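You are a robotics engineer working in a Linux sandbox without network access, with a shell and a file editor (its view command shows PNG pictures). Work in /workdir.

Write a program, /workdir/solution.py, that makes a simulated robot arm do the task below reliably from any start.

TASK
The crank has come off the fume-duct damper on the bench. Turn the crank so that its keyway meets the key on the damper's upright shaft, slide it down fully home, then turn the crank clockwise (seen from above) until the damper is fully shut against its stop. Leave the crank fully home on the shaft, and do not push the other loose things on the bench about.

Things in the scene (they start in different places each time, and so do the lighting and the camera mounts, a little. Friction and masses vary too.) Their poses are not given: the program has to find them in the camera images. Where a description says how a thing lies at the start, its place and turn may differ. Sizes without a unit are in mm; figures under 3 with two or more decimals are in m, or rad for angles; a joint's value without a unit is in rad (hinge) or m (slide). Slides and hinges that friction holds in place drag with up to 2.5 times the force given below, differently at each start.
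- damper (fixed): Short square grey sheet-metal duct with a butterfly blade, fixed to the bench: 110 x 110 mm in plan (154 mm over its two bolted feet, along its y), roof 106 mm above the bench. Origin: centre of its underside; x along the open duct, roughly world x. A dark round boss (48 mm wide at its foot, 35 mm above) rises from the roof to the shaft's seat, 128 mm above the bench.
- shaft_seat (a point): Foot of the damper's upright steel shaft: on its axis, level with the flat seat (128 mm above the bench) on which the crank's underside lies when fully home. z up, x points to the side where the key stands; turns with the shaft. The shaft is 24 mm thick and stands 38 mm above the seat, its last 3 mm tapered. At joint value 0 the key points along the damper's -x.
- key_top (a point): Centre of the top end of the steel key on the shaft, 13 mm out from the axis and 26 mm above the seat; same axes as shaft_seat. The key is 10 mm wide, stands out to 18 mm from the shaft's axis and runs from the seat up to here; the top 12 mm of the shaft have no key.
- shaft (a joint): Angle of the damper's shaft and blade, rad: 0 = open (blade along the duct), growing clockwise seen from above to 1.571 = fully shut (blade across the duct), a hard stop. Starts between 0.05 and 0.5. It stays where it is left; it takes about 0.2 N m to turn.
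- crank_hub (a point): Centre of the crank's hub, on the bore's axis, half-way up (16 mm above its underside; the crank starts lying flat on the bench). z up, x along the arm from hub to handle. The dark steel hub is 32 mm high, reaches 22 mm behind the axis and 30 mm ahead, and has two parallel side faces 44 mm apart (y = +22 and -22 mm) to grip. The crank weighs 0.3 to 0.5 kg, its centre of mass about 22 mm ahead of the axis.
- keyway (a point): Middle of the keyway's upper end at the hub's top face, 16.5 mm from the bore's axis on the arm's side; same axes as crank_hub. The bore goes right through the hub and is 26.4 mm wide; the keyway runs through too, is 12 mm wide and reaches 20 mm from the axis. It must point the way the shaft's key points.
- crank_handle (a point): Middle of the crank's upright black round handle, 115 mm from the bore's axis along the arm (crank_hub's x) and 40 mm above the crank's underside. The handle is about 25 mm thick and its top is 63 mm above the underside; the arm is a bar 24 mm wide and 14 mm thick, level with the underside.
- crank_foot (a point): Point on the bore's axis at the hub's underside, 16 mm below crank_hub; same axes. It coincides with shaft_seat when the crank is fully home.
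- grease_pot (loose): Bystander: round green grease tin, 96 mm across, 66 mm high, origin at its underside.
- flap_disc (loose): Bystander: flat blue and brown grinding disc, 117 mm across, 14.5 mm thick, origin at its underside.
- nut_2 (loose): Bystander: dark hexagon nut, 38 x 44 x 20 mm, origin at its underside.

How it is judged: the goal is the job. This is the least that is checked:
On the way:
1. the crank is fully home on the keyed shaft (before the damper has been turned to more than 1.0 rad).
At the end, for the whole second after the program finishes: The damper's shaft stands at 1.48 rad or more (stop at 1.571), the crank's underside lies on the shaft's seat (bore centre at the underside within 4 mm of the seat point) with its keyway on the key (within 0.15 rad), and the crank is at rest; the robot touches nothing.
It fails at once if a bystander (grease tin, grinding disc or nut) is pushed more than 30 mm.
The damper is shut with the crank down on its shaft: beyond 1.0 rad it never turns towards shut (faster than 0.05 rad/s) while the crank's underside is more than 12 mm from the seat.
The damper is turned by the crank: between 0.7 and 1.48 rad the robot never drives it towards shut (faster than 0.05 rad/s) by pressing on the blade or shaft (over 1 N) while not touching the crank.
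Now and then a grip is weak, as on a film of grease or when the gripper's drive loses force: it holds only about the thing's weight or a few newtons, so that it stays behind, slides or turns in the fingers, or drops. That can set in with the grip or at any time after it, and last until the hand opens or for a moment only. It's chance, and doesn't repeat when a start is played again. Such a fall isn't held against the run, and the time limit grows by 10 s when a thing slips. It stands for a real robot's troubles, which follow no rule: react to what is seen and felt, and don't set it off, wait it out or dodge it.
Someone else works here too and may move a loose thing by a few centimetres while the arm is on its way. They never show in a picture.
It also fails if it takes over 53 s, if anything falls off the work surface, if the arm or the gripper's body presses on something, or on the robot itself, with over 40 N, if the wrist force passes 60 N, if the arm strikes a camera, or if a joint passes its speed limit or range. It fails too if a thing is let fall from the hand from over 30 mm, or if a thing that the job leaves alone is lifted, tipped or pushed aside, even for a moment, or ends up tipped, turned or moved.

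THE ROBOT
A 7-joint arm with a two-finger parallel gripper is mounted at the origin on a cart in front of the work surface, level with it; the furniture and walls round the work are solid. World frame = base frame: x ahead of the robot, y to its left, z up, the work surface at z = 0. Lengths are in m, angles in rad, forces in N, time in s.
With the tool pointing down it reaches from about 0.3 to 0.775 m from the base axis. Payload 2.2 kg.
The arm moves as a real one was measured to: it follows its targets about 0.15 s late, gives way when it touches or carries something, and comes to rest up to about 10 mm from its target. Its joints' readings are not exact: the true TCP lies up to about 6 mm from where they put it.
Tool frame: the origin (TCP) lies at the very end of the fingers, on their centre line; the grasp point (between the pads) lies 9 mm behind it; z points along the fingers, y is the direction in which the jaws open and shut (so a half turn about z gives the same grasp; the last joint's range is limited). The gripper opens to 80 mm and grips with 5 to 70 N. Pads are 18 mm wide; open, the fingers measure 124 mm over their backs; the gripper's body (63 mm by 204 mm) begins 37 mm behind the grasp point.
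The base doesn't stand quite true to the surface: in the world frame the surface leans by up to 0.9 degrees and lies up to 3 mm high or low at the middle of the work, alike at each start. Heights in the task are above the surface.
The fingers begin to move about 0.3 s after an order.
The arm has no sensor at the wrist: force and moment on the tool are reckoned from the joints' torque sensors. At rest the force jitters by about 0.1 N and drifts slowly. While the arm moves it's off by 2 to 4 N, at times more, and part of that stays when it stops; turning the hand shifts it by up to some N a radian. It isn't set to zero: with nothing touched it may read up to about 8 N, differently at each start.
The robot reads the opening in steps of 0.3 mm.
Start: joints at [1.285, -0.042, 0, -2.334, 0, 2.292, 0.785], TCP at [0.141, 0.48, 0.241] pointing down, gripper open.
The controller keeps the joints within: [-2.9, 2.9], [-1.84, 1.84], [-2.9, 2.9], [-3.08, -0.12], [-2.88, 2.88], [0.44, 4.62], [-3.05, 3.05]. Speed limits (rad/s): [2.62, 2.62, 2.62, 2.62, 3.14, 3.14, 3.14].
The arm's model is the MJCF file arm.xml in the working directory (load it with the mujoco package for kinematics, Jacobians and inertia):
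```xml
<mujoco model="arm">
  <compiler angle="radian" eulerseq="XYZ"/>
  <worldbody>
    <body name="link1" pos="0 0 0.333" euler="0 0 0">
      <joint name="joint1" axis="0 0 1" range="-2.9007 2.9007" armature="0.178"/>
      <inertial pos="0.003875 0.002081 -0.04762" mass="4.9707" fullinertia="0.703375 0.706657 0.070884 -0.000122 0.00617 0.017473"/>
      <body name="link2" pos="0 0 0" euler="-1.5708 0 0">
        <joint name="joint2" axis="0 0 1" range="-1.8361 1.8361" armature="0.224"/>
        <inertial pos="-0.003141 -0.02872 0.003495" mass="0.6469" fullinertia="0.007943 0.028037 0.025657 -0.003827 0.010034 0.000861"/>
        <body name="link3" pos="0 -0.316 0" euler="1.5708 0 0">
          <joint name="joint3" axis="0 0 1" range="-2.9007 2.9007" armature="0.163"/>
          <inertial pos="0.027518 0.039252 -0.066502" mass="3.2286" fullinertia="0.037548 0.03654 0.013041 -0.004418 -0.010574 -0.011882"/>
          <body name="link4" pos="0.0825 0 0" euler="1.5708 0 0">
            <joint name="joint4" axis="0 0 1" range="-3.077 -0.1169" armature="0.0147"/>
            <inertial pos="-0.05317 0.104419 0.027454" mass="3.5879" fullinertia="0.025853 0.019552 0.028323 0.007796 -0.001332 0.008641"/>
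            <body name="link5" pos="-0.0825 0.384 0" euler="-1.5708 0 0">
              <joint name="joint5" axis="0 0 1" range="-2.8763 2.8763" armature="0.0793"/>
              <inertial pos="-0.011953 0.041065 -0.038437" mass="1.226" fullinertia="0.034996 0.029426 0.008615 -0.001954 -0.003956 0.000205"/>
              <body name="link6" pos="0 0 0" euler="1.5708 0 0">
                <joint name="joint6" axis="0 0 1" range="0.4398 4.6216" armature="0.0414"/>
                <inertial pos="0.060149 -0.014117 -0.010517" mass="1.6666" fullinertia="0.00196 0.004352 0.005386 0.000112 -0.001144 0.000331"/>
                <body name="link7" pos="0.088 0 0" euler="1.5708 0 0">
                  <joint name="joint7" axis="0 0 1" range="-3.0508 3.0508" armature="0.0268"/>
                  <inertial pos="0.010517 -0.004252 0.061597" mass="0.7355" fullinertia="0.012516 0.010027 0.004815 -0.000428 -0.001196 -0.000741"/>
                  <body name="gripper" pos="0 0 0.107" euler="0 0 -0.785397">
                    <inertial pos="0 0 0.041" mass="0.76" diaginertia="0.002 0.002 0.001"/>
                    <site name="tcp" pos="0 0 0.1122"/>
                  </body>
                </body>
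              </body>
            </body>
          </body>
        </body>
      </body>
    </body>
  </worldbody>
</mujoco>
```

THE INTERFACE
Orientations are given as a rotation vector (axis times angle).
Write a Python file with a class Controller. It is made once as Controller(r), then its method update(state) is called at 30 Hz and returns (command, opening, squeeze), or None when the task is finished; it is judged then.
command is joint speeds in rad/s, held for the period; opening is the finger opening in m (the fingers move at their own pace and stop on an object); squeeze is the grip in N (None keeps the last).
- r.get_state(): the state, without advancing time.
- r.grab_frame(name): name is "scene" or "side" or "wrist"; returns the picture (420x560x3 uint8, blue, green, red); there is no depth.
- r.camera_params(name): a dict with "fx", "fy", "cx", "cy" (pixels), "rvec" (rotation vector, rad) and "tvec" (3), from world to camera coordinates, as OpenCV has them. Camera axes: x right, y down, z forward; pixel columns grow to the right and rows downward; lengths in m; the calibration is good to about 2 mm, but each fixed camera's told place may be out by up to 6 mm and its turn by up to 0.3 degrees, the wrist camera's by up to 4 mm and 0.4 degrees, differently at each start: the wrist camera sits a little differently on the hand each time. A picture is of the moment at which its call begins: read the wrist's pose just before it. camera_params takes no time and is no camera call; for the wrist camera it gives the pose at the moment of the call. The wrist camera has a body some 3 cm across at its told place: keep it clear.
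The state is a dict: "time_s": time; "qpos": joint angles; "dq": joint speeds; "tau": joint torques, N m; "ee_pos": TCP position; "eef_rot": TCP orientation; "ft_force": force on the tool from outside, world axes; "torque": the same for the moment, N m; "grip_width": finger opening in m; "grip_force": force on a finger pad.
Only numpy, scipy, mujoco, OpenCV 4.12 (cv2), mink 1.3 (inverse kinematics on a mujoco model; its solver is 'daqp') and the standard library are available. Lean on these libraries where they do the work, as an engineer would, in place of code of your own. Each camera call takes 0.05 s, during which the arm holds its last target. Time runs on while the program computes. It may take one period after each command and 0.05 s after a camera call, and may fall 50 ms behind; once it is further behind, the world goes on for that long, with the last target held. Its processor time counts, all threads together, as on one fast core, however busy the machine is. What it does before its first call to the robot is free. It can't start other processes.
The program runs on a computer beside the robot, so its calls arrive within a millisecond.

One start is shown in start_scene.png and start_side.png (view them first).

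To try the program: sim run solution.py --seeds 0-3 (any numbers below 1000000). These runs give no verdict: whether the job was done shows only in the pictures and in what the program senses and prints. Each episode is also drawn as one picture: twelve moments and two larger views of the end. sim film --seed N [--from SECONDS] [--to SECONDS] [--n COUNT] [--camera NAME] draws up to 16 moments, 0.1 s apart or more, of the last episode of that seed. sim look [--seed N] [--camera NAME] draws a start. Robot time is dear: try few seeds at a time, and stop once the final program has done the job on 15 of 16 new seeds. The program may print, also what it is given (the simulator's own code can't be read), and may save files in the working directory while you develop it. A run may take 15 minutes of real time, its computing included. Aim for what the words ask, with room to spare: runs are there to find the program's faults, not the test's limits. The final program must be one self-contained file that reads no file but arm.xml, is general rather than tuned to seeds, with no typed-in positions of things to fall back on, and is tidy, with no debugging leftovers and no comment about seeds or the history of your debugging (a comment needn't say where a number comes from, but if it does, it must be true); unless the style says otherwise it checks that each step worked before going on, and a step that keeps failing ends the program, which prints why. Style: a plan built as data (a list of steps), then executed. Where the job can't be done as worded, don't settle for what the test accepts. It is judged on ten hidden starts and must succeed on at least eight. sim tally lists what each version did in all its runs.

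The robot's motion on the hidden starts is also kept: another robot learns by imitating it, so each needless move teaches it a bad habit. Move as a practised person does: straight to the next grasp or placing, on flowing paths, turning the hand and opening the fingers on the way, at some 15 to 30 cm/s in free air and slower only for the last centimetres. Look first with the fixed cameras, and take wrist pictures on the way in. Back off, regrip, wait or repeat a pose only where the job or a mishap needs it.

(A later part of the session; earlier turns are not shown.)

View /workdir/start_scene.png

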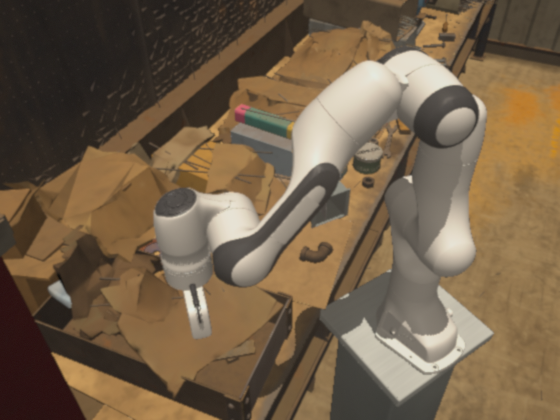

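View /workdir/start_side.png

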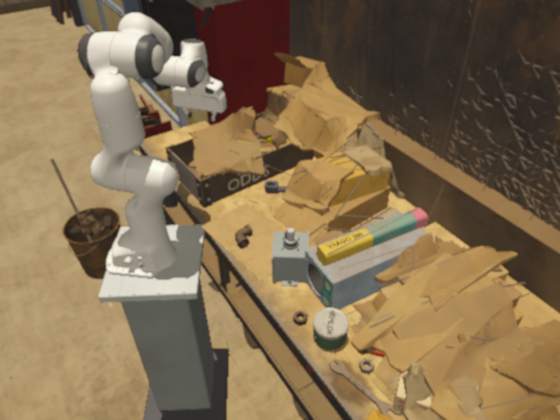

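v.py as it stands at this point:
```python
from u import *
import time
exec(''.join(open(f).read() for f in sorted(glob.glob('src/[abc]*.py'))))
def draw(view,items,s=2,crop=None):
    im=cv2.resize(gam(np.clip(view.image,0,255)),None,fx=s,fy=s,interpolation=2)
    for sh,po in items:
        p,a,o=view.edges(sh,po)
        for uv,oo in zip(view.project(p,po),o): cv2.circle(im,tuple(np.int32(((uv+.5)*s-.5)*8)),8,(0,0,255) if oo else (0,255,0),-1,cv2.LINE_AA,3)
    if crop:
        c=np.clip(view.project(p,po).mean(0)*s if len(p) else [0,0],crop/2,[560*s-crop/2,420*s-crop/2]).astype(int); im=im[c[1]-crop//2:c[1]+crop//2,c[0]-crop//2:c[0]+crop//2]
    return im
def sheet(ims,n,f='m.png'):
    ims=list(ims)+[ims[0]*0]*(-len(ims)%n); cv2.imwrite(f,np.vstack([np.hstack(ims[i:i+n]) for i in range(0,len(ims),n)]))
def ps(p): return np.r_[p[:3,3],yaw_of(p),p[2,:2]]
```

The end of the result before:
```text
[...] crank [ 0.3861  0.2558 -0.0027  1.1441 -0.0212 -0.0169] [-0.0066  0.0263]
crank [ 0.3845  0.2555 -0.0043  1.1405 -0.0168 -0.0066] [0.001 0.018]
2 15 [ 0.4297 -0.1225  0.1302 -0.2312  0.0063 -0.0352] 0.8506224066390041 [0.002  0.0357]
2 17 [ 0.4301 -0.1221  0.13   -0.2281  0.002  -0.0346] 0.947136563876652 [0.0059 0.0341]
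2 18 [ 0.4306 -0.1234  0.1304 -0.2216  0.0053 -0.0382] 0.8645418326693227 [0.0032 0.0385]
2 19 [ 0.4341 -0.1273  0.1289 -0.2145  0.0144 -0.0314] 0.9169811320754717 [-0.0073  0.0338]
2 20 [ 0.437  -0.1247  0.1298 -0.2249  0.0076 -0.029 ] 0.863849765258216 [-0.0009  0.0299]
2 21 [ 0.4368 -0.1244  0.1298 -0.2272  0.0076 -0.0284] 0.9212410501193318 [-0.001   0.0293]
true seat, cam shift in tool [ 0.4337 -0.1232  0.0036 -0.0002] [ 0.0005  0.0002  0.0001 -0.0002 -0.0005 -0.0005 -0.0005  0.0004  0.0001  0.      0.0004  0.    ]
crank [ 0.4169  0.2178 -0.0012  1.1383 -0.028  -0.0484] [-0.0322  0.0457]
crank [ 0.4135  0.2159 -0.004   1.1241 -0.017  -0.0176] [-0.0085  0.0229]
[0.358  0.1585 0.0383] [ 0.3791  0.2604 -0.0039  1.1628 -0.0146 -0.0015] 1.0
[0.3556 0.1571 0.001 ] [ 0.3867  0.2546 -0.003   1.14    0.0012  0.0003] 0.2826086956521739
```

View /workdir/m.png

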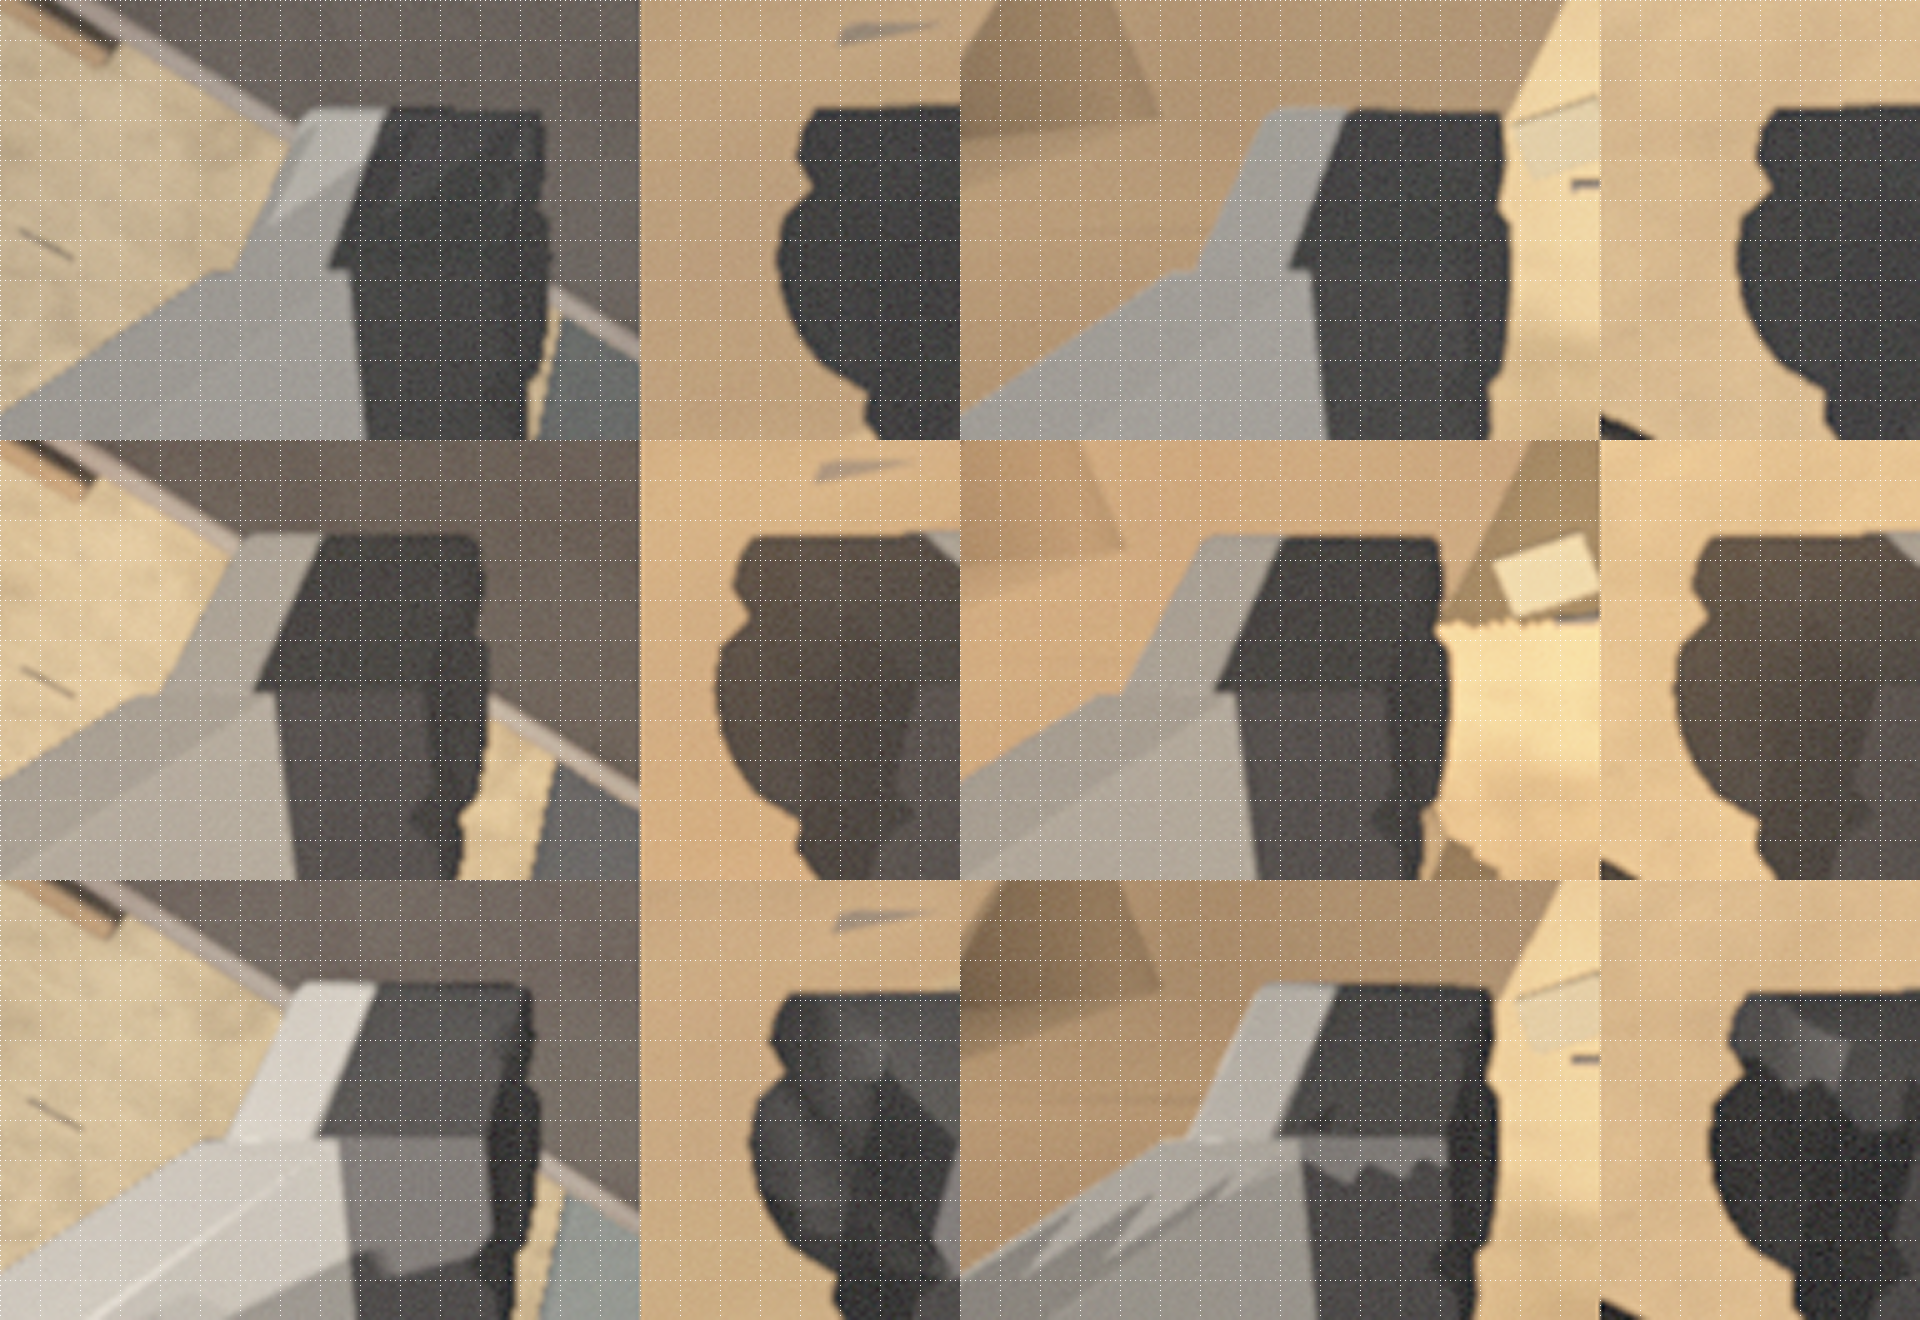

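```bash
cd /workdir; cat > t4.py <<'E'
from v import *
n,st,p,im=P1[1][1][8];tool=frame(st['ee_pos'],tilt=st['eef_rot']);v=View(im,p)
C=inv(tool)@inv(v.from_world);C[:3,3]+=[.0023,.0035,.0014]
def bp(x,y,ax,val):
    x-=960;y-=440
    u=(x+.5)/4-.5+(80 if x<640 else 320);w=(y+.5)/4-.5+310
    d=C[:3,:3]@np.r_[(np.array([u,w])-v.centre)/v.focal,1];return tuple(np.round((C[:3,3]+d*(val-C[ax,3])/d[ax])*1000,1).tolist())
print('outer',[bp(*q,0,.009) for q in [(1123,692),(1203,537),(1435,538)]])
print('bound',[bp(*q,0,.009) for q in [(1283,540),(1218,688)]])
print('slope',[bp(*q,0,.009) for q in [(1100,697),(965,778)]],[bp(*q,0,.009) for q in [(1237,700),(1255,875)]])
print('right',[bp(*q,0,.009) for q in [(1715,537),(1860,537)]],[bp(*q,1,.0405) for q in [(1680,650),(1675,690),(1683,735),(1705,780)]])
log,fr=pickle.load(open(glob.glob('d/p2*')[0],'rb'))
for i in (2,3,4):
  v=View(fr[i][3],fr[i][2]);f=fit_shape(v,CRANK,frame((.385,.257,-.003),1.14,(-.01,.02,0)),[.005,.005,.004,.01,.01,.03]);print(fr[i][1]['ee_pos'],ps(f.pose),f.support,f.count)
m=mujoco.MjModel.from_xml_path('arm.xml');d=mujoco.MjData(m)
Kq=np.diag([40,30,50,25,35,25,10.]);Kx=np.diag([750,750,750,15,15,15.])
for k in range(2):
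 for st,p,q in P1[k][0][::9]:
  d.qpos[:]=st['qpos'];mujoco.mj_forward(m,d);J=np.zeros((6,7));mujoco.mj_jac(m,d,J[:3],J[3:],d.xpos[-1],m.nbody-1)
  if abs(st['dq']).max()<.02: print('%.2f'%st['time_s'],((J.T@Kx@J+Kq)@(q-st['qpos'])).round(2))
log=P1[0][0];t=np.array([l[0]['time_s'] for l in log]);P=np.array([l[1] for l in log]);E=np.array([np.r_[l[0]['ee_pos'],0] for l in log])
tt=np.arange(0,t[-1],.002);tc=np.r_[t[1:]-DT,t[-1]]
knots=np.ravel(np.c_[tc,tc+DT-1e-6]);vals=np.stack([np.r_[P[:1],P[:-1]],P],1).reshape(-1,4)
U=np.stack([np.interp(tt,knots,vals[:,i]) for i in range(3)],1)
from scipy.signal import lfilter
for dl in (.04,.07,.1,.13):
  for tau in (.05,.08,.11,.14):
    a=.002/tau;Y=lfilter([a],[1,a-1],U-U[0],axis=0)+U[0];Y=np.stack([np.interp(t-dl,tt,Y[:,i]) for i in range(3)],1);print(dl,tau,(Y-E[:,:3]).std(0)*1000)
E
python t4.py
```

```text
outer [(9.0, -53.6, -16.1), (9.0, -53.7, -1.8), (9.0, -39.1, -1.9)]
bound [(9.0, -48.6, -2.1), (9.0, -48.5, -15.8)]
slope [(9.0, -54.7, -16.5), (9.0, -59.3, -22.5)] [(9.0, -47.1, -16.7), (9.0, -42.7, -28.7)]
right [(9.0, 38.7, -1.9), (9.0, 47.8, -1.9)] [(-2.5, 40.5, 1.9), (-5.5, 40.5, 1.6), (-7.7, 40.5, -0.2), (-8.6, 40.5, -3.3)]
[0.3587 0.3918 0.1601] [ 0.3884  0.2578 -0.0019  1.136  -0.0259 -0.0112] 0.7932098765432098 324
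[0.3582 0.3915 0.1198] [ 0.3877  0.2583 -0.0029  1.1352 -0.0234 -0.0102] 0.7389558232931727 249
[0.358  0.1585 0.0383] [ 0.379   0.2603 -0.0044  1.1458 -0.0187 -0.0058] 0.9743589743589743 78
0.00 [-0.18 -0.06 -0.16 -0.08  0.    0.04  0.01]
2.40 [-0.68  0.25  0.61  1.14  0.13 -0.49  0.37]
3.70 [-0.65 -0.91  0.63  0.62  0.18  1.09  0.36]
4.00 [-0.75 -0.96  0.54  0.57  0.19  1.06  0.38]
7.35 [-0.39 -1.32  0.6  -0.29 -0.18  1.08 -0.36]
8.65 [ 0.17 -0.83  0.7   0.97 -0.13  0.81 -0.25]
11.55 [ 0.31  0.08  0.74  1.   -0.2  -0.33 -0.42]
0.00 [-0.19 -0.06 -0.16 -0.08  0.    0.04  0.01]
2.40 [-0.68  0.25  0.6   1.14  0.14 -0.49  0.37]
3.70 [-0.65 -0.92  0.62  0.62  0.18  1.1   0.36]
4.00 [-0.76 -0.96  0.53  0.57  0.19  1.06  0.38]
7.35 [-0.38 -1.32  0.6  -0.29 -0.18  1.09 -0.36]
8.65 [ 0.17 -0.83  0.7   0.98 -0.13  0.81 -0.25]
11.55 [ 0.3   0.07  0.74  1.01 -0.2  -0.33 -0.43]
0.04 0.05 [5.3582 5.2611 4.3538]
0.04 0.08 [4.504  3.7226 3.341 ]
0.04 0.11 [4.2606 2.6878 2.544 ]
0.04 0.14 [4.6813 2.6904 2.1489]
0.07 0.05 [4.502  3.618  3.2909]
0.07 0.08 [4.2346 2.4405 2.4163]
0.07 0.11 [4.6571 2.397  1.9547]
0.07 0.14 [5.5744 3.4415 2.1099]
0.1 0.05 [4.2337 2.287  2.3478]
0.1 0.08 [4.6535 2.1783 1.8215]
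0.1 0.11 [5.589  3.2964 1.9823]
0.1 0.14 [6.7936 4.7879 2.6416]
0.13 0.05 [4.6657 2.0477 1.7471]
0.13 0.08 [5.6139 3.2068 1.9046]
0.13 0.11 [6.8436 4.7554 2.6088]
0.13 0.14 [8.1956 6.3623 3.4912]
```

```bash
cd /workdir; cat >> src/b_shapes.py <<'E'
# Origin and axes as shaft_seat.
KEY = Shape(
    boxes=[(11, 18, -5, 5, 0, 26)],
    edges=[path((11, 5, z), (18, 5, z), (18, -5, z), (11, -5, z), step=1) for z in (0, 26)]
    + [path((x, y, 0), (x, y, 26), step=1.5) for x, y in product((11, 18), (-5, 5))])

# The hand's frame is the tool's, turned over about x so that z points up.
TOOL_TO_HAND = np.diag([1.0, -1, -1, 1])

# The edges of the wide-open fingers that the wrist camera sees, in the hand's frame.
FINGERTIPS = Shape(edges=[
    path((9, 53.6, 15), (9, 53.7, 1.85), (9, 40, 1.9), step=0.7), path((9, 48.6, 3), (9, 48.5, 15), step=0.7),
    path((9, 55, 16.9), (9, 59.3, 22.5), step=0.7), path((9, 47.1, 17.5), (9, 42.7, 28.7), step=0.7),
    path((9, -39.5, 1.9), (9, -47, 1.9), step=0.5),
    path((-2.5, -40.5, -1.9), (-5.5, -40.5, -1.6), (-7.7, -40.5, 0.2), (-8.6, -40.5, 3.3), step=0.4)])

# One finger; origin at the end of its pad's face, y pointing outwards.
FINGER = Shape(
    boxes=[(-9, 9, 0, 14, -1, 17), (-10, 10, 0, 20, 17, 24), (-11, 11, 0, 27, 24, 46)],
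    edges=[path((x, 0, -1), (x, 14, -1), (x, 27, 30), (x, 0, 30)) for x in (-10, 10)])

SHAFT_TOP, KEY_TOP = 0.038, 0.026       # above the seat
SEAT_HEIGHT = 0.128
HUB_HEIGHT = 0.032
SHUT = 1.571
KEY_STARTS = (0.05, 0.5)


E
cat >> src/c_vision.py <<'E'
def shaft_frame(damper, angle):
    """Pose of shaft_seat, and of a crank that is fully home, at this shaft angle."""
    return damper @ frame(yaw=np.pi - angle)


def key_evidence(view, damper, angles):
    """For each shaft angle: how much darker the picture is just inside the key's outline than just outside."""
    evidence = np.zeros(len(angles))
    for i, angle in enumerate(angles):
        pose = shaft_frame(damper, angle)
        points, across, outline = view.edges(KEY, pose)
        in_damper = apply(inv(damper) @ pose, points)
        shown = (outline != 0) & ~DAMPER.hides(apply(inv(damper), view.eye), in_damper)
        if shown.any():
            colours, _ = view.profiles(points[shown], across[shown] * outline[shown, None], pose, 2)
            light = np.log(colours.mean(2) + 5)
            evidence[i] = np.clip(light[:, 3:].mean(1) - light[:, :2].mean(1), -0.2, 0.3).sum()
    return evidence


E
cat > t5.py <<'E'
from v import *
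init={0:(.441,-.127,-.275),1:(.436,-.025,.285),2:(.433,-.123,-.23)}
an=np.arange(-.04,.62,.025)
for k in range(3):
  for i in (2,3,4,6,8):
    n,st,p,im=P1[k][1][i];v=View(im,p);hand=frame(st['ee_pos'],tilt=st['eef_rot'])@TOOL_TO_HAND
    f=fit_shape(v,FINGERTIPS,hand,[.003]*3+[1e-4]*3);print(k,i,(inv(hand)@f.pose)[:3,3]*1e3,f.support,f.count)
  for i in (13,15,17,18,19,20,21):
    n,st,p,im=P1[k][1][i]
    v=View(im,p);f=fit_shape(v,DAMPER,frame((*init[k][:2],.128),init[k][2]),(.005,.005,.004,.03,.03,.03));t=time.time();e=key_evidence(v,f.pose,an);print(k,i,an[e.argmax()].round(3),e.round().astype(int),'%.3f'%(time.time()-t))
print(onz(P1[1][1][8][2],(404,266),-.002))
log,fr=pickle.load(open(glob.glob('d/p2*')[0],'rb'));print(onz(fr[4][2],(245,140),-.002),onz(fr[5][2],(232,157),-.002))
d=pickle.load(open(sorted(glob.glob('d/p0*'))[1],'rb'));p,ref=d['side']
sift=cv2.SIFT_create(contrastThreshold=.01);k0,d0=sift.detectAndCompute(ref,None);o=[];W=[]
for i in range(13,73):
  im=cv2.imread(f'pics/look_{i}.png');k,dd=sift.detectAndCompute(im,None)
  m=[a for a,b in cv2.BFMatcher().knnMatch(dd,d0,k=2) if a.distance<.75*b.distance]
  H,_=cv2.findHomography(np.float32([k[a.queryIdx].pt for a in m]),np.float32([k0[a.trainIdx].pt for a in m]),cv2.RANSAC,2)
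  w=cv2.warpPerspective(im,H,(560,420),flags=2);v=View(w,p);W.append(w)
  D,md=search_shape(v,DAMPER,(.28,.62,-.3,.3),np.arange(-.45,.46,.15),.128,.005);f=fit_shape(v,DAMPER,D,[.005,.005,.002,.003,.003,.08])
  v.in_the_way=[(DAMPER,f.pose)]
  C,mc=search_shape(v,CRANK,(.28,.6,0,.45),np.arange(0,6.28,.26),0,.005);g=fit_shape(v,CRANK,C,[.005,.005,.001,.003,.003,.1])
  print(i-9,ps(f.pose)[:4],'%.2f %.2f'%(md,f.support),ps(g.pose)[:4],'%.2f %.2f'%(mc,g.support))
  v.in_the_way=[];t=draw(v,[(CRANK,g.pose),(DAMPER,f.pose)],2)[300:640,440:660].copy();cv2.putText(t,'%d %.2f'%(i-9,mc),(3,15),0,.6,(0,255,0),2);o.append(t)
sheet(o,10);pickle.dump((p,W),open('d/sides.pkl','wb'))
E
OMP_NUM_THREADS=1 python t5.py
```

View /workdir/m.png

```text
0 2 [-2.842  -0.4004  1.7612] 0.9829059829059829 117
0 3 [-2.9978 -0.4453  1.6655] 0.9230769230769231 117
0 4 [-2.9802 -0.4323  1.6308] 0.9316239316239316 117
0 6 [-2.9738 -0.4277  1.6706] 0.9145299145299145 117
0 8 [-2.9487 -0.4314  1.6856] 0.9230769230769231 117
0 13 -0.04 [0 0 0 0 0 0 0 0 0 0 0 0 0 0 0 0 0 0 0 0 0 0 0 0 0 0 0] 0.006
0 15 0.41 [ 3  4  4  7  7  7  7  5  4  3  3  2  3  4  6  8 10 11 11 10 10  9  6  4  3  3  1] 0.011
0 17 0.41 [ 1  1  1  1  1  1  1  2  2  2  2  2  3  4  4  5  4  4  6  4  3  2  1  0  0  0 -1] 0.009
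0 18 0.31 [2 2 3 2 2 2 2 2 2 2 3 6 7 8 8 8 7 7 6 5 4 3 3 2 2 1 1] 0.010
0 19 0.335 [ 0  0 -1 -1 -1 -1 -1 -1 -1 -1 -1  0  0  1  1  2  2  2  1  1  0 -1 -1 -2 -2 -2 -2] 0.010
0 20 0.41 [-2 -2 -1 -1 -1  0  0  0 -1 -2 -3 -3 -3 -2  1  5  8 13 15 15 14 12  8  5  1 -1 -2] 0.013
0 21 0.485 [-2 -1 -1  0  0  0  0 -1 -2 -3 -3 -4 -3 -2  1  5  8 13 15 16 15 16 10  4  0 -2 -2] 0.011
1 2 [-2.1524  3.607   1.2011] 1.0 120
1 3 [-2.2813  3.6032  1.1014] 1.0 120
1 4 [-2.2592  3.615   1.1188] 0.875 120
1 6 [-2.298   3.6019  1.0926] 0.975 120
1 8 [-2.2854  3.5924  1.0939] 0.95 120
1 13 0.21 [ 3  5  6  7  8  9  9 10 10 11 11 10  8  7  6  6  5  5  5  4  4  3  4  4  4  4  3] 0.010
1 15 0.185 [2 2 2 3 3 3 3 4 4 4 4 3 3 2 2 2 2 2 2 2 2 3 3 3 3 2 2] 0.009
1 17 0.185 [1 1 1 1 1 2 2 2 3 3 3 2 2 2 2 2 1 1 1 1 1 1 1 1 1 1 1] 0.011
1 18 0.21 [1 1 2 2 2 2 2 2 3 4 4 3 3 2 2 2 2 2 2 2 1 2 2 1 1 1 1] 0.010
1 19 0.26 [ 8  9 10 12 14 15 15 16 16 16 16 14 21 19 17 14 12  8  6  5  5  5  5  5  4  4  4] 0.011
1 20 0.21 [-2 -2 -3 -3 -2 -1  3  6 11 15 17 16 13 11  6  0 -1 -1 -2 -2 -2 -2 -2 -2 -2 -2 -2] 0.012
1 21 0.21 [-2 -1 -1 -1 -1  0  2  7 14 19 20 18 14  7  0 -1 -1 -2 -2 -3 -3 -2 -2 -2 -2 -3 -3] 0.011
2 2 [-2.5353  0.1549  1.6568] 0.7899159663865546 119
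2 3 [-2.3872  0.0212  2.0069] 0.6974789915966386 119
2 4 [-1.3686 -0.3275  3.4139] 0.6902654867256637 113
2 6 [-2.6106  0.2049  1.6767] 0.6722689075630253 119
2 8 [-0.9259 -0.5475  3.9789] 0.6875 112
2 13 -0.04 [0 0 0 0 0 0 0 0 0 0 0 0 0 0 0 0 0 0 0 0 0 0 0 0 0 0 0] 0.006
2 15 0.26 [ 4  4  5  5  5  5  6  7  9 10 14 15 16 14 12 11  8  6  6  5  4  4  4  4  3  4  3] 0.011
2 17 0.285 [2 2 3 3 3 3 3 4 4 5 6 6 6 7 6 6 5 4 4 4 3 2 2 1 3 2 2] 0.010
2 18 0.385 [ 6  6  6  6  6  6  7  7  9  9 10 12 12 12 11 11 10 15 14 14 13  9  7  5  5  5  4] 0.010
2 19 0.235 [ 3  3  2  2  2  2  2  3  3  4  4  5  4  4  4  4  3  2  2  1  1  0  0 -1 -2 -2 -2] 0.010
2 20 0.335 [-4 -5 -6 -6 -6 -7 -6 -6 -5 -3  1  3  6 10 13 13 12 11  8  4  1 -2 -3 -3 -3 -4 -4] 0.011
2 21 0.36 [-4 -5 -6 -7 -7 -7 -7 -6 -5 -3  0  3  6  9 13 14 14 12  8  4  0 -3 -3 -3 -3 -4 -4] 0.010
[ 0.386   0.2066 -0.002 ]
[ 0.38    0.2126 -0.002 ] [ 0.3792  0.2127 -0.002 ]
4 [ 0.452  -0.0917  0.127  -0.2368] 0.58 0.88 [ 0.4466  0.25   -0.0003  2.8677] 0.36 0.52
5 [ 0.4462 -0.0432  0.1278 -0.1233] 0.61 0.89 [0.4178 0.2322 0.0001 1.5587] 0.32 0.23
6 [ 0.4427 -0.1128  0.127  -0.0823] 0.52 0.88 [ 0.414   0.2447 -0.0001  2.6417] 0.56 0.81
7 [ 0.6111 -0.1909  0.127   0.4087] 0.37 0.25 [ 0.3964  0.344  -0.0004 -1.6831] 0.60 0.86
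8 [ 0.4353 -0.02    0.1274  0.1542] 0.69 0.87 [ 0.3011  0.3725 -0.0001 -0.6178] 0.24 0.24
9 [ 0.4483 -0.1207  0.1273  0.1383] 0.42 0.81 [ 0.3964  0.2392 -0.0001  1.6451] 0.54 0.79
10 [ 0.4531 -0.1346  0.1276 -0.2292] 0.74 0.83 [ 0.4239  0.3616  0.0001 -1.2842] 0.36 0.42
11 [ 0.4428 -0.1092  0.1277 -0.1518] 0.72 0.85 [ 0.2811  0.3659 -0.0002  0.4983] 0.26 0.50
12 [ 0.4337 -0.0254  0.1273 -0.1742] 0.67 0.92 [ 0.3993  0.2458 -0.0001  2.9145] 0.58 0.85
13 [ 0.4481 -0.0341  0.1278 -0.1347] 0.69 0.91 [ 0.4417  0.2541 -0.0001  2.8717] 0.46 0.59
14 [ 0.4471 -0.1119  0.1274  0.2036] 0.61 0.87 [ 0.4185  0.2791 -0.0001  1.1096] 0.41 0.64
15 [ 0.4439 -0.0415  0.127  -0.2686] 0.65 0.92 [ 0.3936  0.2496 -0.0001  2.4262] 0.55 0.78
16 [ 0.4356 -0.1431  0.1278  0.1507] 0.39 0.89 [ 0.3645  0.318   0.0001 -0.5001] 0.38 0.63
17 [ 0.4484 -0.139   0.1277 -0.0734] 0.70 0.83 [0.4451 0.2726 0.0001 2.8364] 0.38 0.50
18 [ 0.4387 -0.0606  0.127  -0.2334] 0.83 0.91 [0.4113 0.2422 0.     2.4299] 0.56 0.80
19 [ 0.4405 -0.0277  0.1273 -0.2531] 0.84 0.88 [ 0.4114  0.2589 -0.0001 -1.5467] 0.46 0.54
20 [ 0.4312 -0.0626  0.1275 -0.0178] 0.72 0.82 [ 0.4803  0.2937 -0.0001  3.0907] 0.43 0.30
21 [ 0.4274 -0.1238  0.1272  0.1441] 0.45 0.88 [ 0.4676  0.3202 -0.0003  3.108 ] 0.45 0.54
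22 [ 0.4382 -0.1288  0.1268  0.0888] 0.40 0.85 [ 0.4443  0.0549 -0.     -0.837 ] 0.22 0.29
23 [ 0.4457 -0.0688  0.1274 -0.2237] 0.79 0.91 [ 0.4371  0.3047  0.0002 -2.7803] 0.48 0.70
24 [ 0.4346 -0.1061  0.1275 -0.0069] 0.47 0.87 [ 0.3641  0.2986 -0.0001 -0.1303] 0.44 0.65
25 [ 0.4422 -0.0901  0.1276  0.0467] 0.67 0.89 [ 0.3534  0.2528  0.0001 -1.0197] 0.37 0.41
26 [ 0.44   -0.1268  0.1274  0.1159] 0.47 0.89 [ 0.3486  0.3006 -0.0003 -0.4984] 0.49 0.72
27 [ 0.4441 -0.1149  0.1277 -0.1148] 0.65 0.88 [ 0.4311  0.2233 -0.0001  2.0891] 0.49 0.62
28 [ 0.4499 -0.0356  0.127  -0.2778] 0.76 0.90 [ 0.4012  0.2608 -0.0003  2.5586] 0.55 0.84
29 [ 0.4284 -0.0895  0.1273 -0.132 ] 0.78 0.90 [0.4109 0.2322 0.0003 1.5662] 0.40 0.46
30 [ 0.4353 -0.0976  0.1268  0.0412] 0.59 0.90 [ 0.3892  0.4108  0.     -1.6309] 0.35 0.52
31 [ 0.4426 -0.0661  0.1274  0.028 ] 0.62 0.87 [0.4333 0.3344 0.0002 1.7073] 0.46 0.61
32 [ 0.4295 -0.0767  0.1275 -0.1069] 0.59 0.89 [ 0.2802  0.365  -0.0003  0.4812] 0.28 0.58
33 [ 0.4372 -0.0779  0.1269 -0.1457] 0.59 0.91 [0.4033 0.2521 0.0001 2.1859] 0.50 0.87
34 [ 0.4282 -0.0389  0.1274  0.0802] 0.65 0.85 [0.4236 0.327  0.0001 1.7336] 0.39 0.48
35 [ 0.4356 -0.0384  0.1278  0.2595] 0.74 0.86 [ 0.3656  0.2535 -0.0004  0.8471] 0.66 0.88
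36 [ 0.4306 -0.1004  0.1275 -0.0696] 0.52 0.89 [ 0.5082  0.0021  0.0001 -1.5841] 0.26 0.49
37 [ 0.4349 -0.134   0.1271 -0.1386] 0.51 0.88 [0.3597 0.2467 0.0001 0.7789] 0.34 0.54
38 [ 0.6026 -0.1948  0.1264  0.4558] 0.36 0.29 [ 0.4001  0.2527 -0.0002  0.9733] 0.44 0.64
39 [ 0.4386 -0.0511  0.1272  0.1456] 0.66 0.91 [0.4346 0.3424 0.0001 1.6258] 0.46 0.51
40 [ 0.4474 -0.0609  0.1269 -0.2521] 0.70 0.89 [ 0.4205  0.232  -0.0002  2.3618] 0.52 0.74
41 [ 0.4524 -0.05    0.1276  0.1982] 0.67 0.84 [ 0.3936  0.4293 -0.     -1.629 ] 0.31 0.49
42 [ 0.4476 -0.1009  0.1274  0.1068] 0.49 0.85 [ 0.3469  0.3263 -0.0002 -0.3546] 0.46 0.73
43 [ 0.4453 -0.1548  0.1279  0.1831] 0.43 0.90 [0.3966 0.2522 0.     2.411 ] 0.54 0.81
44 [ 0.4325 -0.1269  0.1276  0.2753] 0.56 0.87 [ 0.4101  0.2505 -0.      1.4442] 0.49 0.75
45 [ 0.4405 -0.0857  0.1272  0.1644] 0.63 0.81 [0.4157 0.2474 0.0001 1.7693] 0.61 0.78
46 [ 0.454  -0.1523  0.1269  0.0346] 0.43 0.86 [ 0.4145  0.2345 -0.0001  2.3612] 0.48 0.70
47 [ 0.4445 -0.0509  0.1273 -0.2351] 0.68 0.89 [ 0.2806  0.3644 -0.0003  0.4815] 0.35 0.72
48 [ 0.4369 -0.0749  0.1275  0.1035] 0.61 0.87 [0.421  0.2334 0.0001 2.6601] 0.45 0.63
49 [ 0.4289 -0.0365  0.1275  0.2109] 0.56 0.87 [ 0.382   0.2544 -0.      0.9583] 0.30 0.52
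50 [ 0.4466 -0.0408  0.1275  0.2838] 0.74 0.83 [ 0.3745  0.3156 -0.0002 -0.4758] 0.48 0.64
51 [ 0.4505 -0.1144  0.1275 -0.154 ] 0.56 0.83 [ 0.3968  0.2539 -0.0001  2.4044] 0.57 0.87
52 [ 0.4422 -0.0827  0.1275 -0.2856] 0.80 0.88 [0.4216 0.3155 0.0001 1.7141] 0.44 0.52
53 [ 0.4405 -0.0461  0.1271  0.0788] 0.64 0.88 [ 0.3458  0.2844 -0.0003 -0.0024] 0.47 0.67
54 [ 0.4292 -0.1176  0.1272  0.2657] 0.46 0.88 [ 0.4442  0.3475 -0.0002 -2.3499] 0.56 0.82
55 [ 0.4474 -0.0373  0.1279 -0.1505] 0.77 0.89 [ 0.3593  0.3203 -0.0003 -0.0167] 0.46 0.70
56 [ 0.4444 -0.1648  0.1275  0.1236] 0.45 0.85 [ 0.3955  0.234  -0.0001  1.8629] 0.64 0.76
57 [ 0.4452 -0.092   0.1271 -0.0895] 0.58 0.86 [ 0.3913  0.4407  0.     -1.39  ] 0.40 0.70
58 [ 0.4353 -0.0331  0.1274 -0.1683] 0.80 0.94 [ 0.3713  0.3127 -0.0002 -0.8051] 0.51 0.62
59 [ 0.4417 -0.0403  0.1275 -0.075 ] 0.58 0.85 [ 0.4382  0.3457 -0.0003 -2.4402] 0.58 0.89
60 [ 0.4399 -0.0182  0.1279  0.2659] 0.76 0.85 [ 0.3859  0.2591 -0.0001  1.2986] 0.75 0.85
61 [ 0.4356 -0.0462  0.1274  0.1133] 0.58 0.85 [ 0.3977  0.2364 -0.0002  0.723 ] 0.34 0.51
62 [ 0.4416 -0.0473  0.1271 -0.1323] 0.55 0.89 [ 0.4454  0.3806 -0.0003 -2.3671] 0.58 0.88
63 [ 0.4417 -0.0188  0.1275  0.0008] 0.83 0.90 [ 0.4277  0.3596 -0.0001 -1.7549] 0.61 0.88
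```

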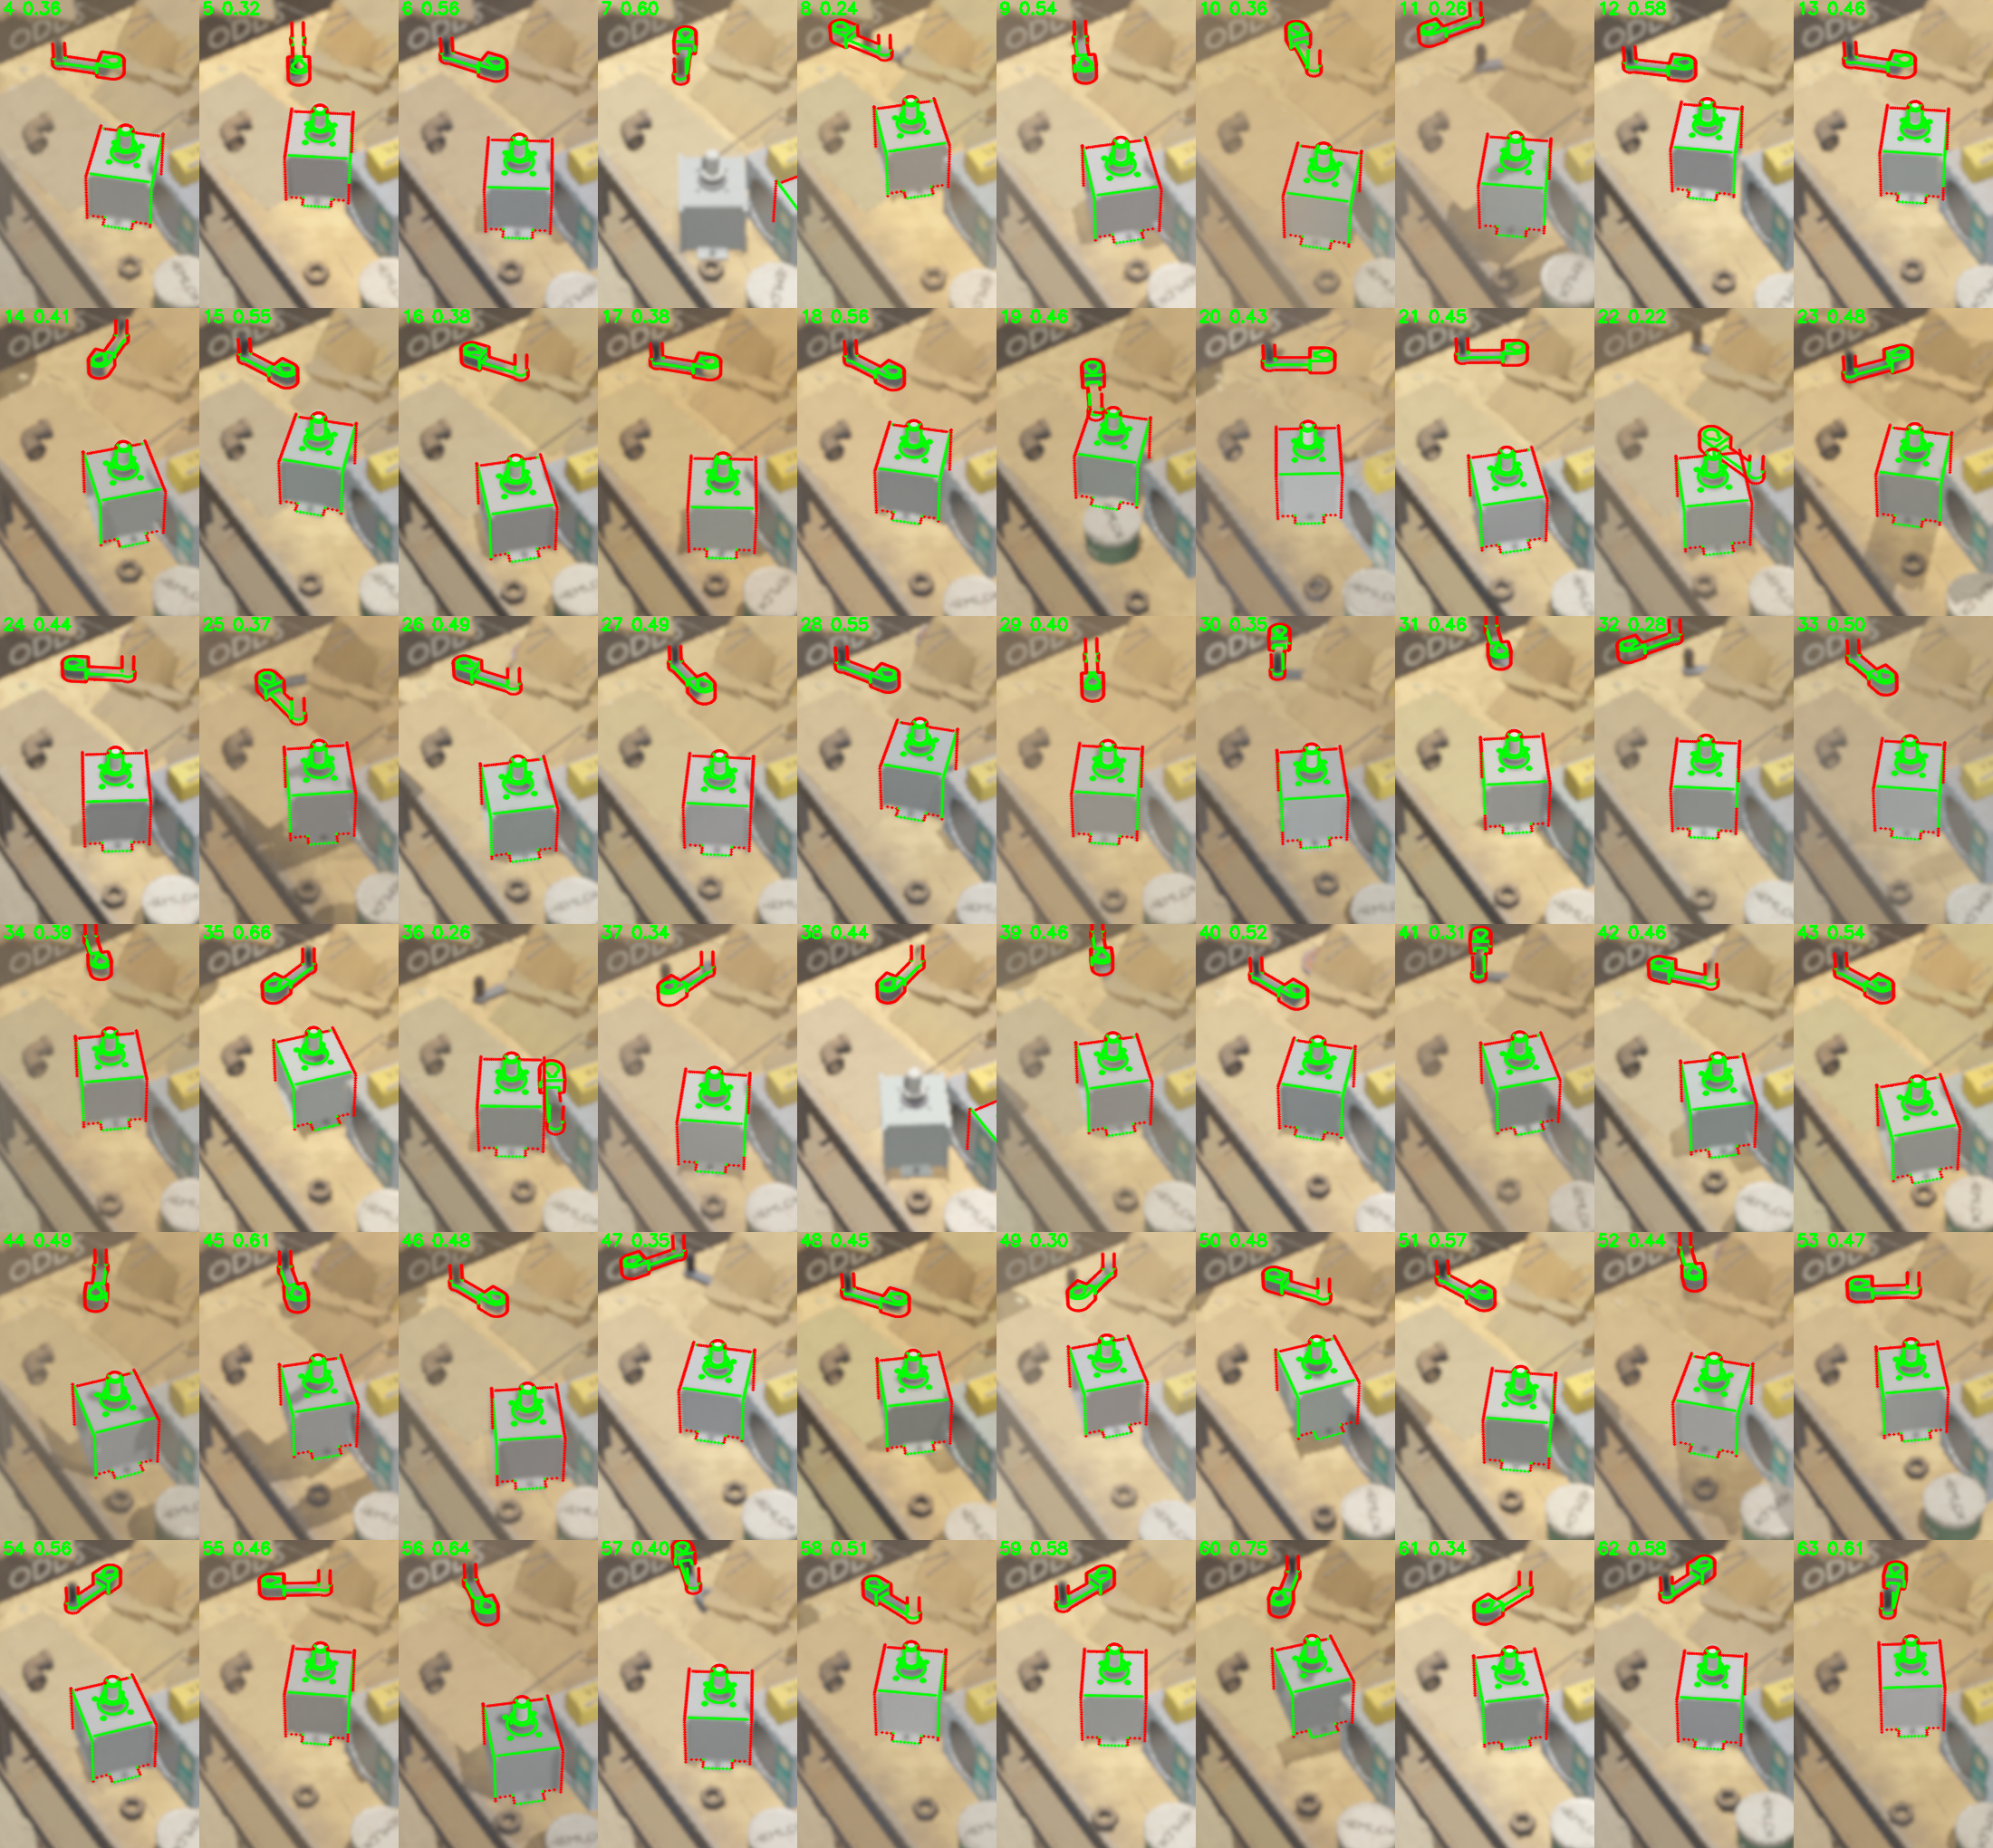

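```bash
cd /workdir; cat > t6.py <<'E'
from v import *
from scipy.optimize import least_squares
m=mujoco.MjModel.from_xml_path('arm.xml');d=mujoco.MjData(m)
def fk(q):
    d.qpos[:]=q;mujoco.mj_kinematics(m,d);T=np.eye(4);T[:3,:3]=d.site_xmat[0].reshape(3,3);T[:3,3]=d.site_xpos[0];return T@TOOL_TO_HAND
init={0:(.441,-.127,-.275),1:(.436,-.025,.285),2:(.433,-.123,-.23)}
ci={0:(.428,.251,2.59),1:(.386,.256,1.14),2:(.416,.218,1.13)}
obs=[];objs=[]
log,fr2=pickle.load(open(glob.glob('d/p2*')[0],'rb'));fr3=pickle.load(open('d/p3.pkl','rb'))[1]
for k in range(3):
  for sh,g,frs,pts in ((DAMPER,frame((*init[k][:2],.128),init[k][2]),[P1[k][1][i] for i in (13,14,15,17,18,19,20,21)]+([fr2[6],fr2[7]] if k==1 else []),0),(CRANK,frame((*ci[k][:2],-.003),ci[k][2]),[P1[k][1][i] for i in ((4,5,6,8,9,10,11) if k<2 else (8,9,10,11))]+([fr2[2],fr2[3],fr2[4]] if k==1 else fr3[:4] if k==0 else []),0)):
    objs.append(g)
    for n,st,p,im in frs:
      v=View(im,p);f=fit_shape(v,sh,g,(.005,.005,.004,.025,.025,.03))
      if f.support<.7 or f.count<60: continue
      P,a,o=v.edges(sh,f.pose);uv=v.project(P,f.pose);nr=unit(v.project(P+1e-4*a,f.pose)-uv)
      obs.append((k,len(objs)-1,st['qpos'],inv(fk(st['qpos']))@inv(v.from_world),v,P[::4],uv[::4],nr[::4]))
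print(len(obs),obs[0][3],obs[-1][3])
def res(x):
    r=[x[:7]/.02*.5]
    C=x[7:25].reshape(3,6);O=x[25:].reshape(-1,6);r.append((C/[.003,.003,.003,.004,.004,.004]).ravel()*.5)
    for k,j,q,M,v,P,uv,nr in obs:
        H=fk(q+x[:7]);v.from_world=inv(H@frame(C[k,:3])@M@frame(tilt=C[k,3:]))
        r.append(((v.project(P,objs[j]@frame(O[j,:3],tilt=O[j,3:]))-uv)*nr).sum(1))
    return np.concatenate(r)
s=least_squares(res,np.zeros(25+6*len(objs)),x_scale=.003,loss='soft_l1');x=s.x
print(x[:7],np.sqrt(np.diag(inv(s.jac.T@s.jac)))[:7],'\n',x[7:25].reshape(3,6)*1e3,s.fun.std())
for j,o in enumerate(x[25:].reshape(-1,6)):p=objs[j]@frame(o[:3],tilt=o[3:]);print(ps(p)[:4],p[:2,2])
print((fk(obs[0][2]+x[:7])-fk(obs[0][2]))[:3,3], (fk(obs[-1][2]+x[:7])-fk(obs[-1][2]))[:3,3])
q=[l[0]['qpos'] for l in log if 15.3<l[0]['time_s']<15.5][0];print('touch',fk(q+x[:7])[:3,3])
for k in range(3):
  for i in (2,3,4,6,8):
    n,st,p,im=P1[k][1][i];v=View(im,p);hand=frame(st['ee_pos'],tilt=st['eef_rot'])@TOOL_TO_HAND
    f=fit_shape(v,FINGERTIPS,hand,[.003]*3+[.004]*3);print(k,i,(inv(f.pose)@hand)[:3,3]*1e3,f.support,f.count)
E
OMP_NUM_THREADS=1 python t6.py
```

```text
48 [[-0.0012 -0.9483 -0.3173  0.0676]
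 [-1.      0.0009  0.0011  0.0229]
 [-0.0007  0.3173 -0.9483  0.0912]
 [ 0.      0.      0.      1.    ]] [[-0.0012 -0.9484 -0.3172  0.0676]
 [-1.      0.0009  0.0011  0.023 ]
 [-0.0008  0.3172 -0.9484  0.0913]
 [ 0.      0.      0.      1.    ]]
[-0.      0.0005 -0.0002 -0.0014  0.0239  0.0014  0.0066] [0.04   0.0018 0.001  0.0011 0.0008 0.0007 0.0053] 
 [[ 2.5117  1.535   0.4635  1.1726  6.0496  2.7945]
 [ 1.941  -2.932   0.682   1.6637  2.1323  2.987 ]
 [ 3.3721 -0.0146 11.1795 -0.3323 -1.4403 -4.3685]] 0.3133103144315548
[ 0.4405 -0.1242  0.1293 -0.2939] [0.0012 0.0156]
[ 0.4271  0.2548 -0.0042  2.5682] [0.0027 0.0117]
[ 0.4377 -0.022   0.1275  0.2632] [0.0008 0.015 ]
[ 0.3853  0.2573 -0.0046  1.1101] [0.0112 0.0089]
[ 0.4313 -0.12    0.1388 -0.2459] [0.0003 0.0164]
[0.4142 0.2216 0.0053 1.1068] [0.0061 0.0103]
[-0.0002  0.0026 -0.0006] [-0.0011  0.0023 -0.0007]
touch [0.3556 0.1553 0.0007]
0 2 [ 2.8105  0.3901 -1.7335] 0.9829059829059829 117
0 3 [ 2.9543  0.4286 -1.6379] 0.9572649572649573 117
0 4 [ 2.9657  0.4154 -1.5918] 0.9743589743589743 117
0 6 [ 2.9419  0.4118 -1.6482] 0.9572649572649573 117
0 8 [ 2.9186  0.4169 -1.6627] 0.9829059829059829 117
1 2 [ 2.1676 -3.5986 -1.2249] 1.0 120
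1 3 [ 2.2976 -3.5995 -1.1083] 1.0 120
1 4 [ 2.2759 -3.6128 -1.1227] 0.8833333333333333 120
1 6 [ 2.308  -3.5967 -1.1082] 0.975 120
1 8 [ 2.2927 -3.5875 -1.1077] 0.9583333333333334 120
2 2 [ 2.5927 -0.1133 -1.8239] 0.865546218487395 119
2 3 [ 2.8397 -0.1602 -1.6387] 0.8739495798319328 119
2 4 [ 1.4443  0.3584 -3.5188] 0.6991150442477876 113
2 6 [ 3.737  -0.6395 -0.4116] 0.9915966386554622 119
2 8 [ 0.9679  0.5857 -4.0913] 0.6964285714285714 112
```

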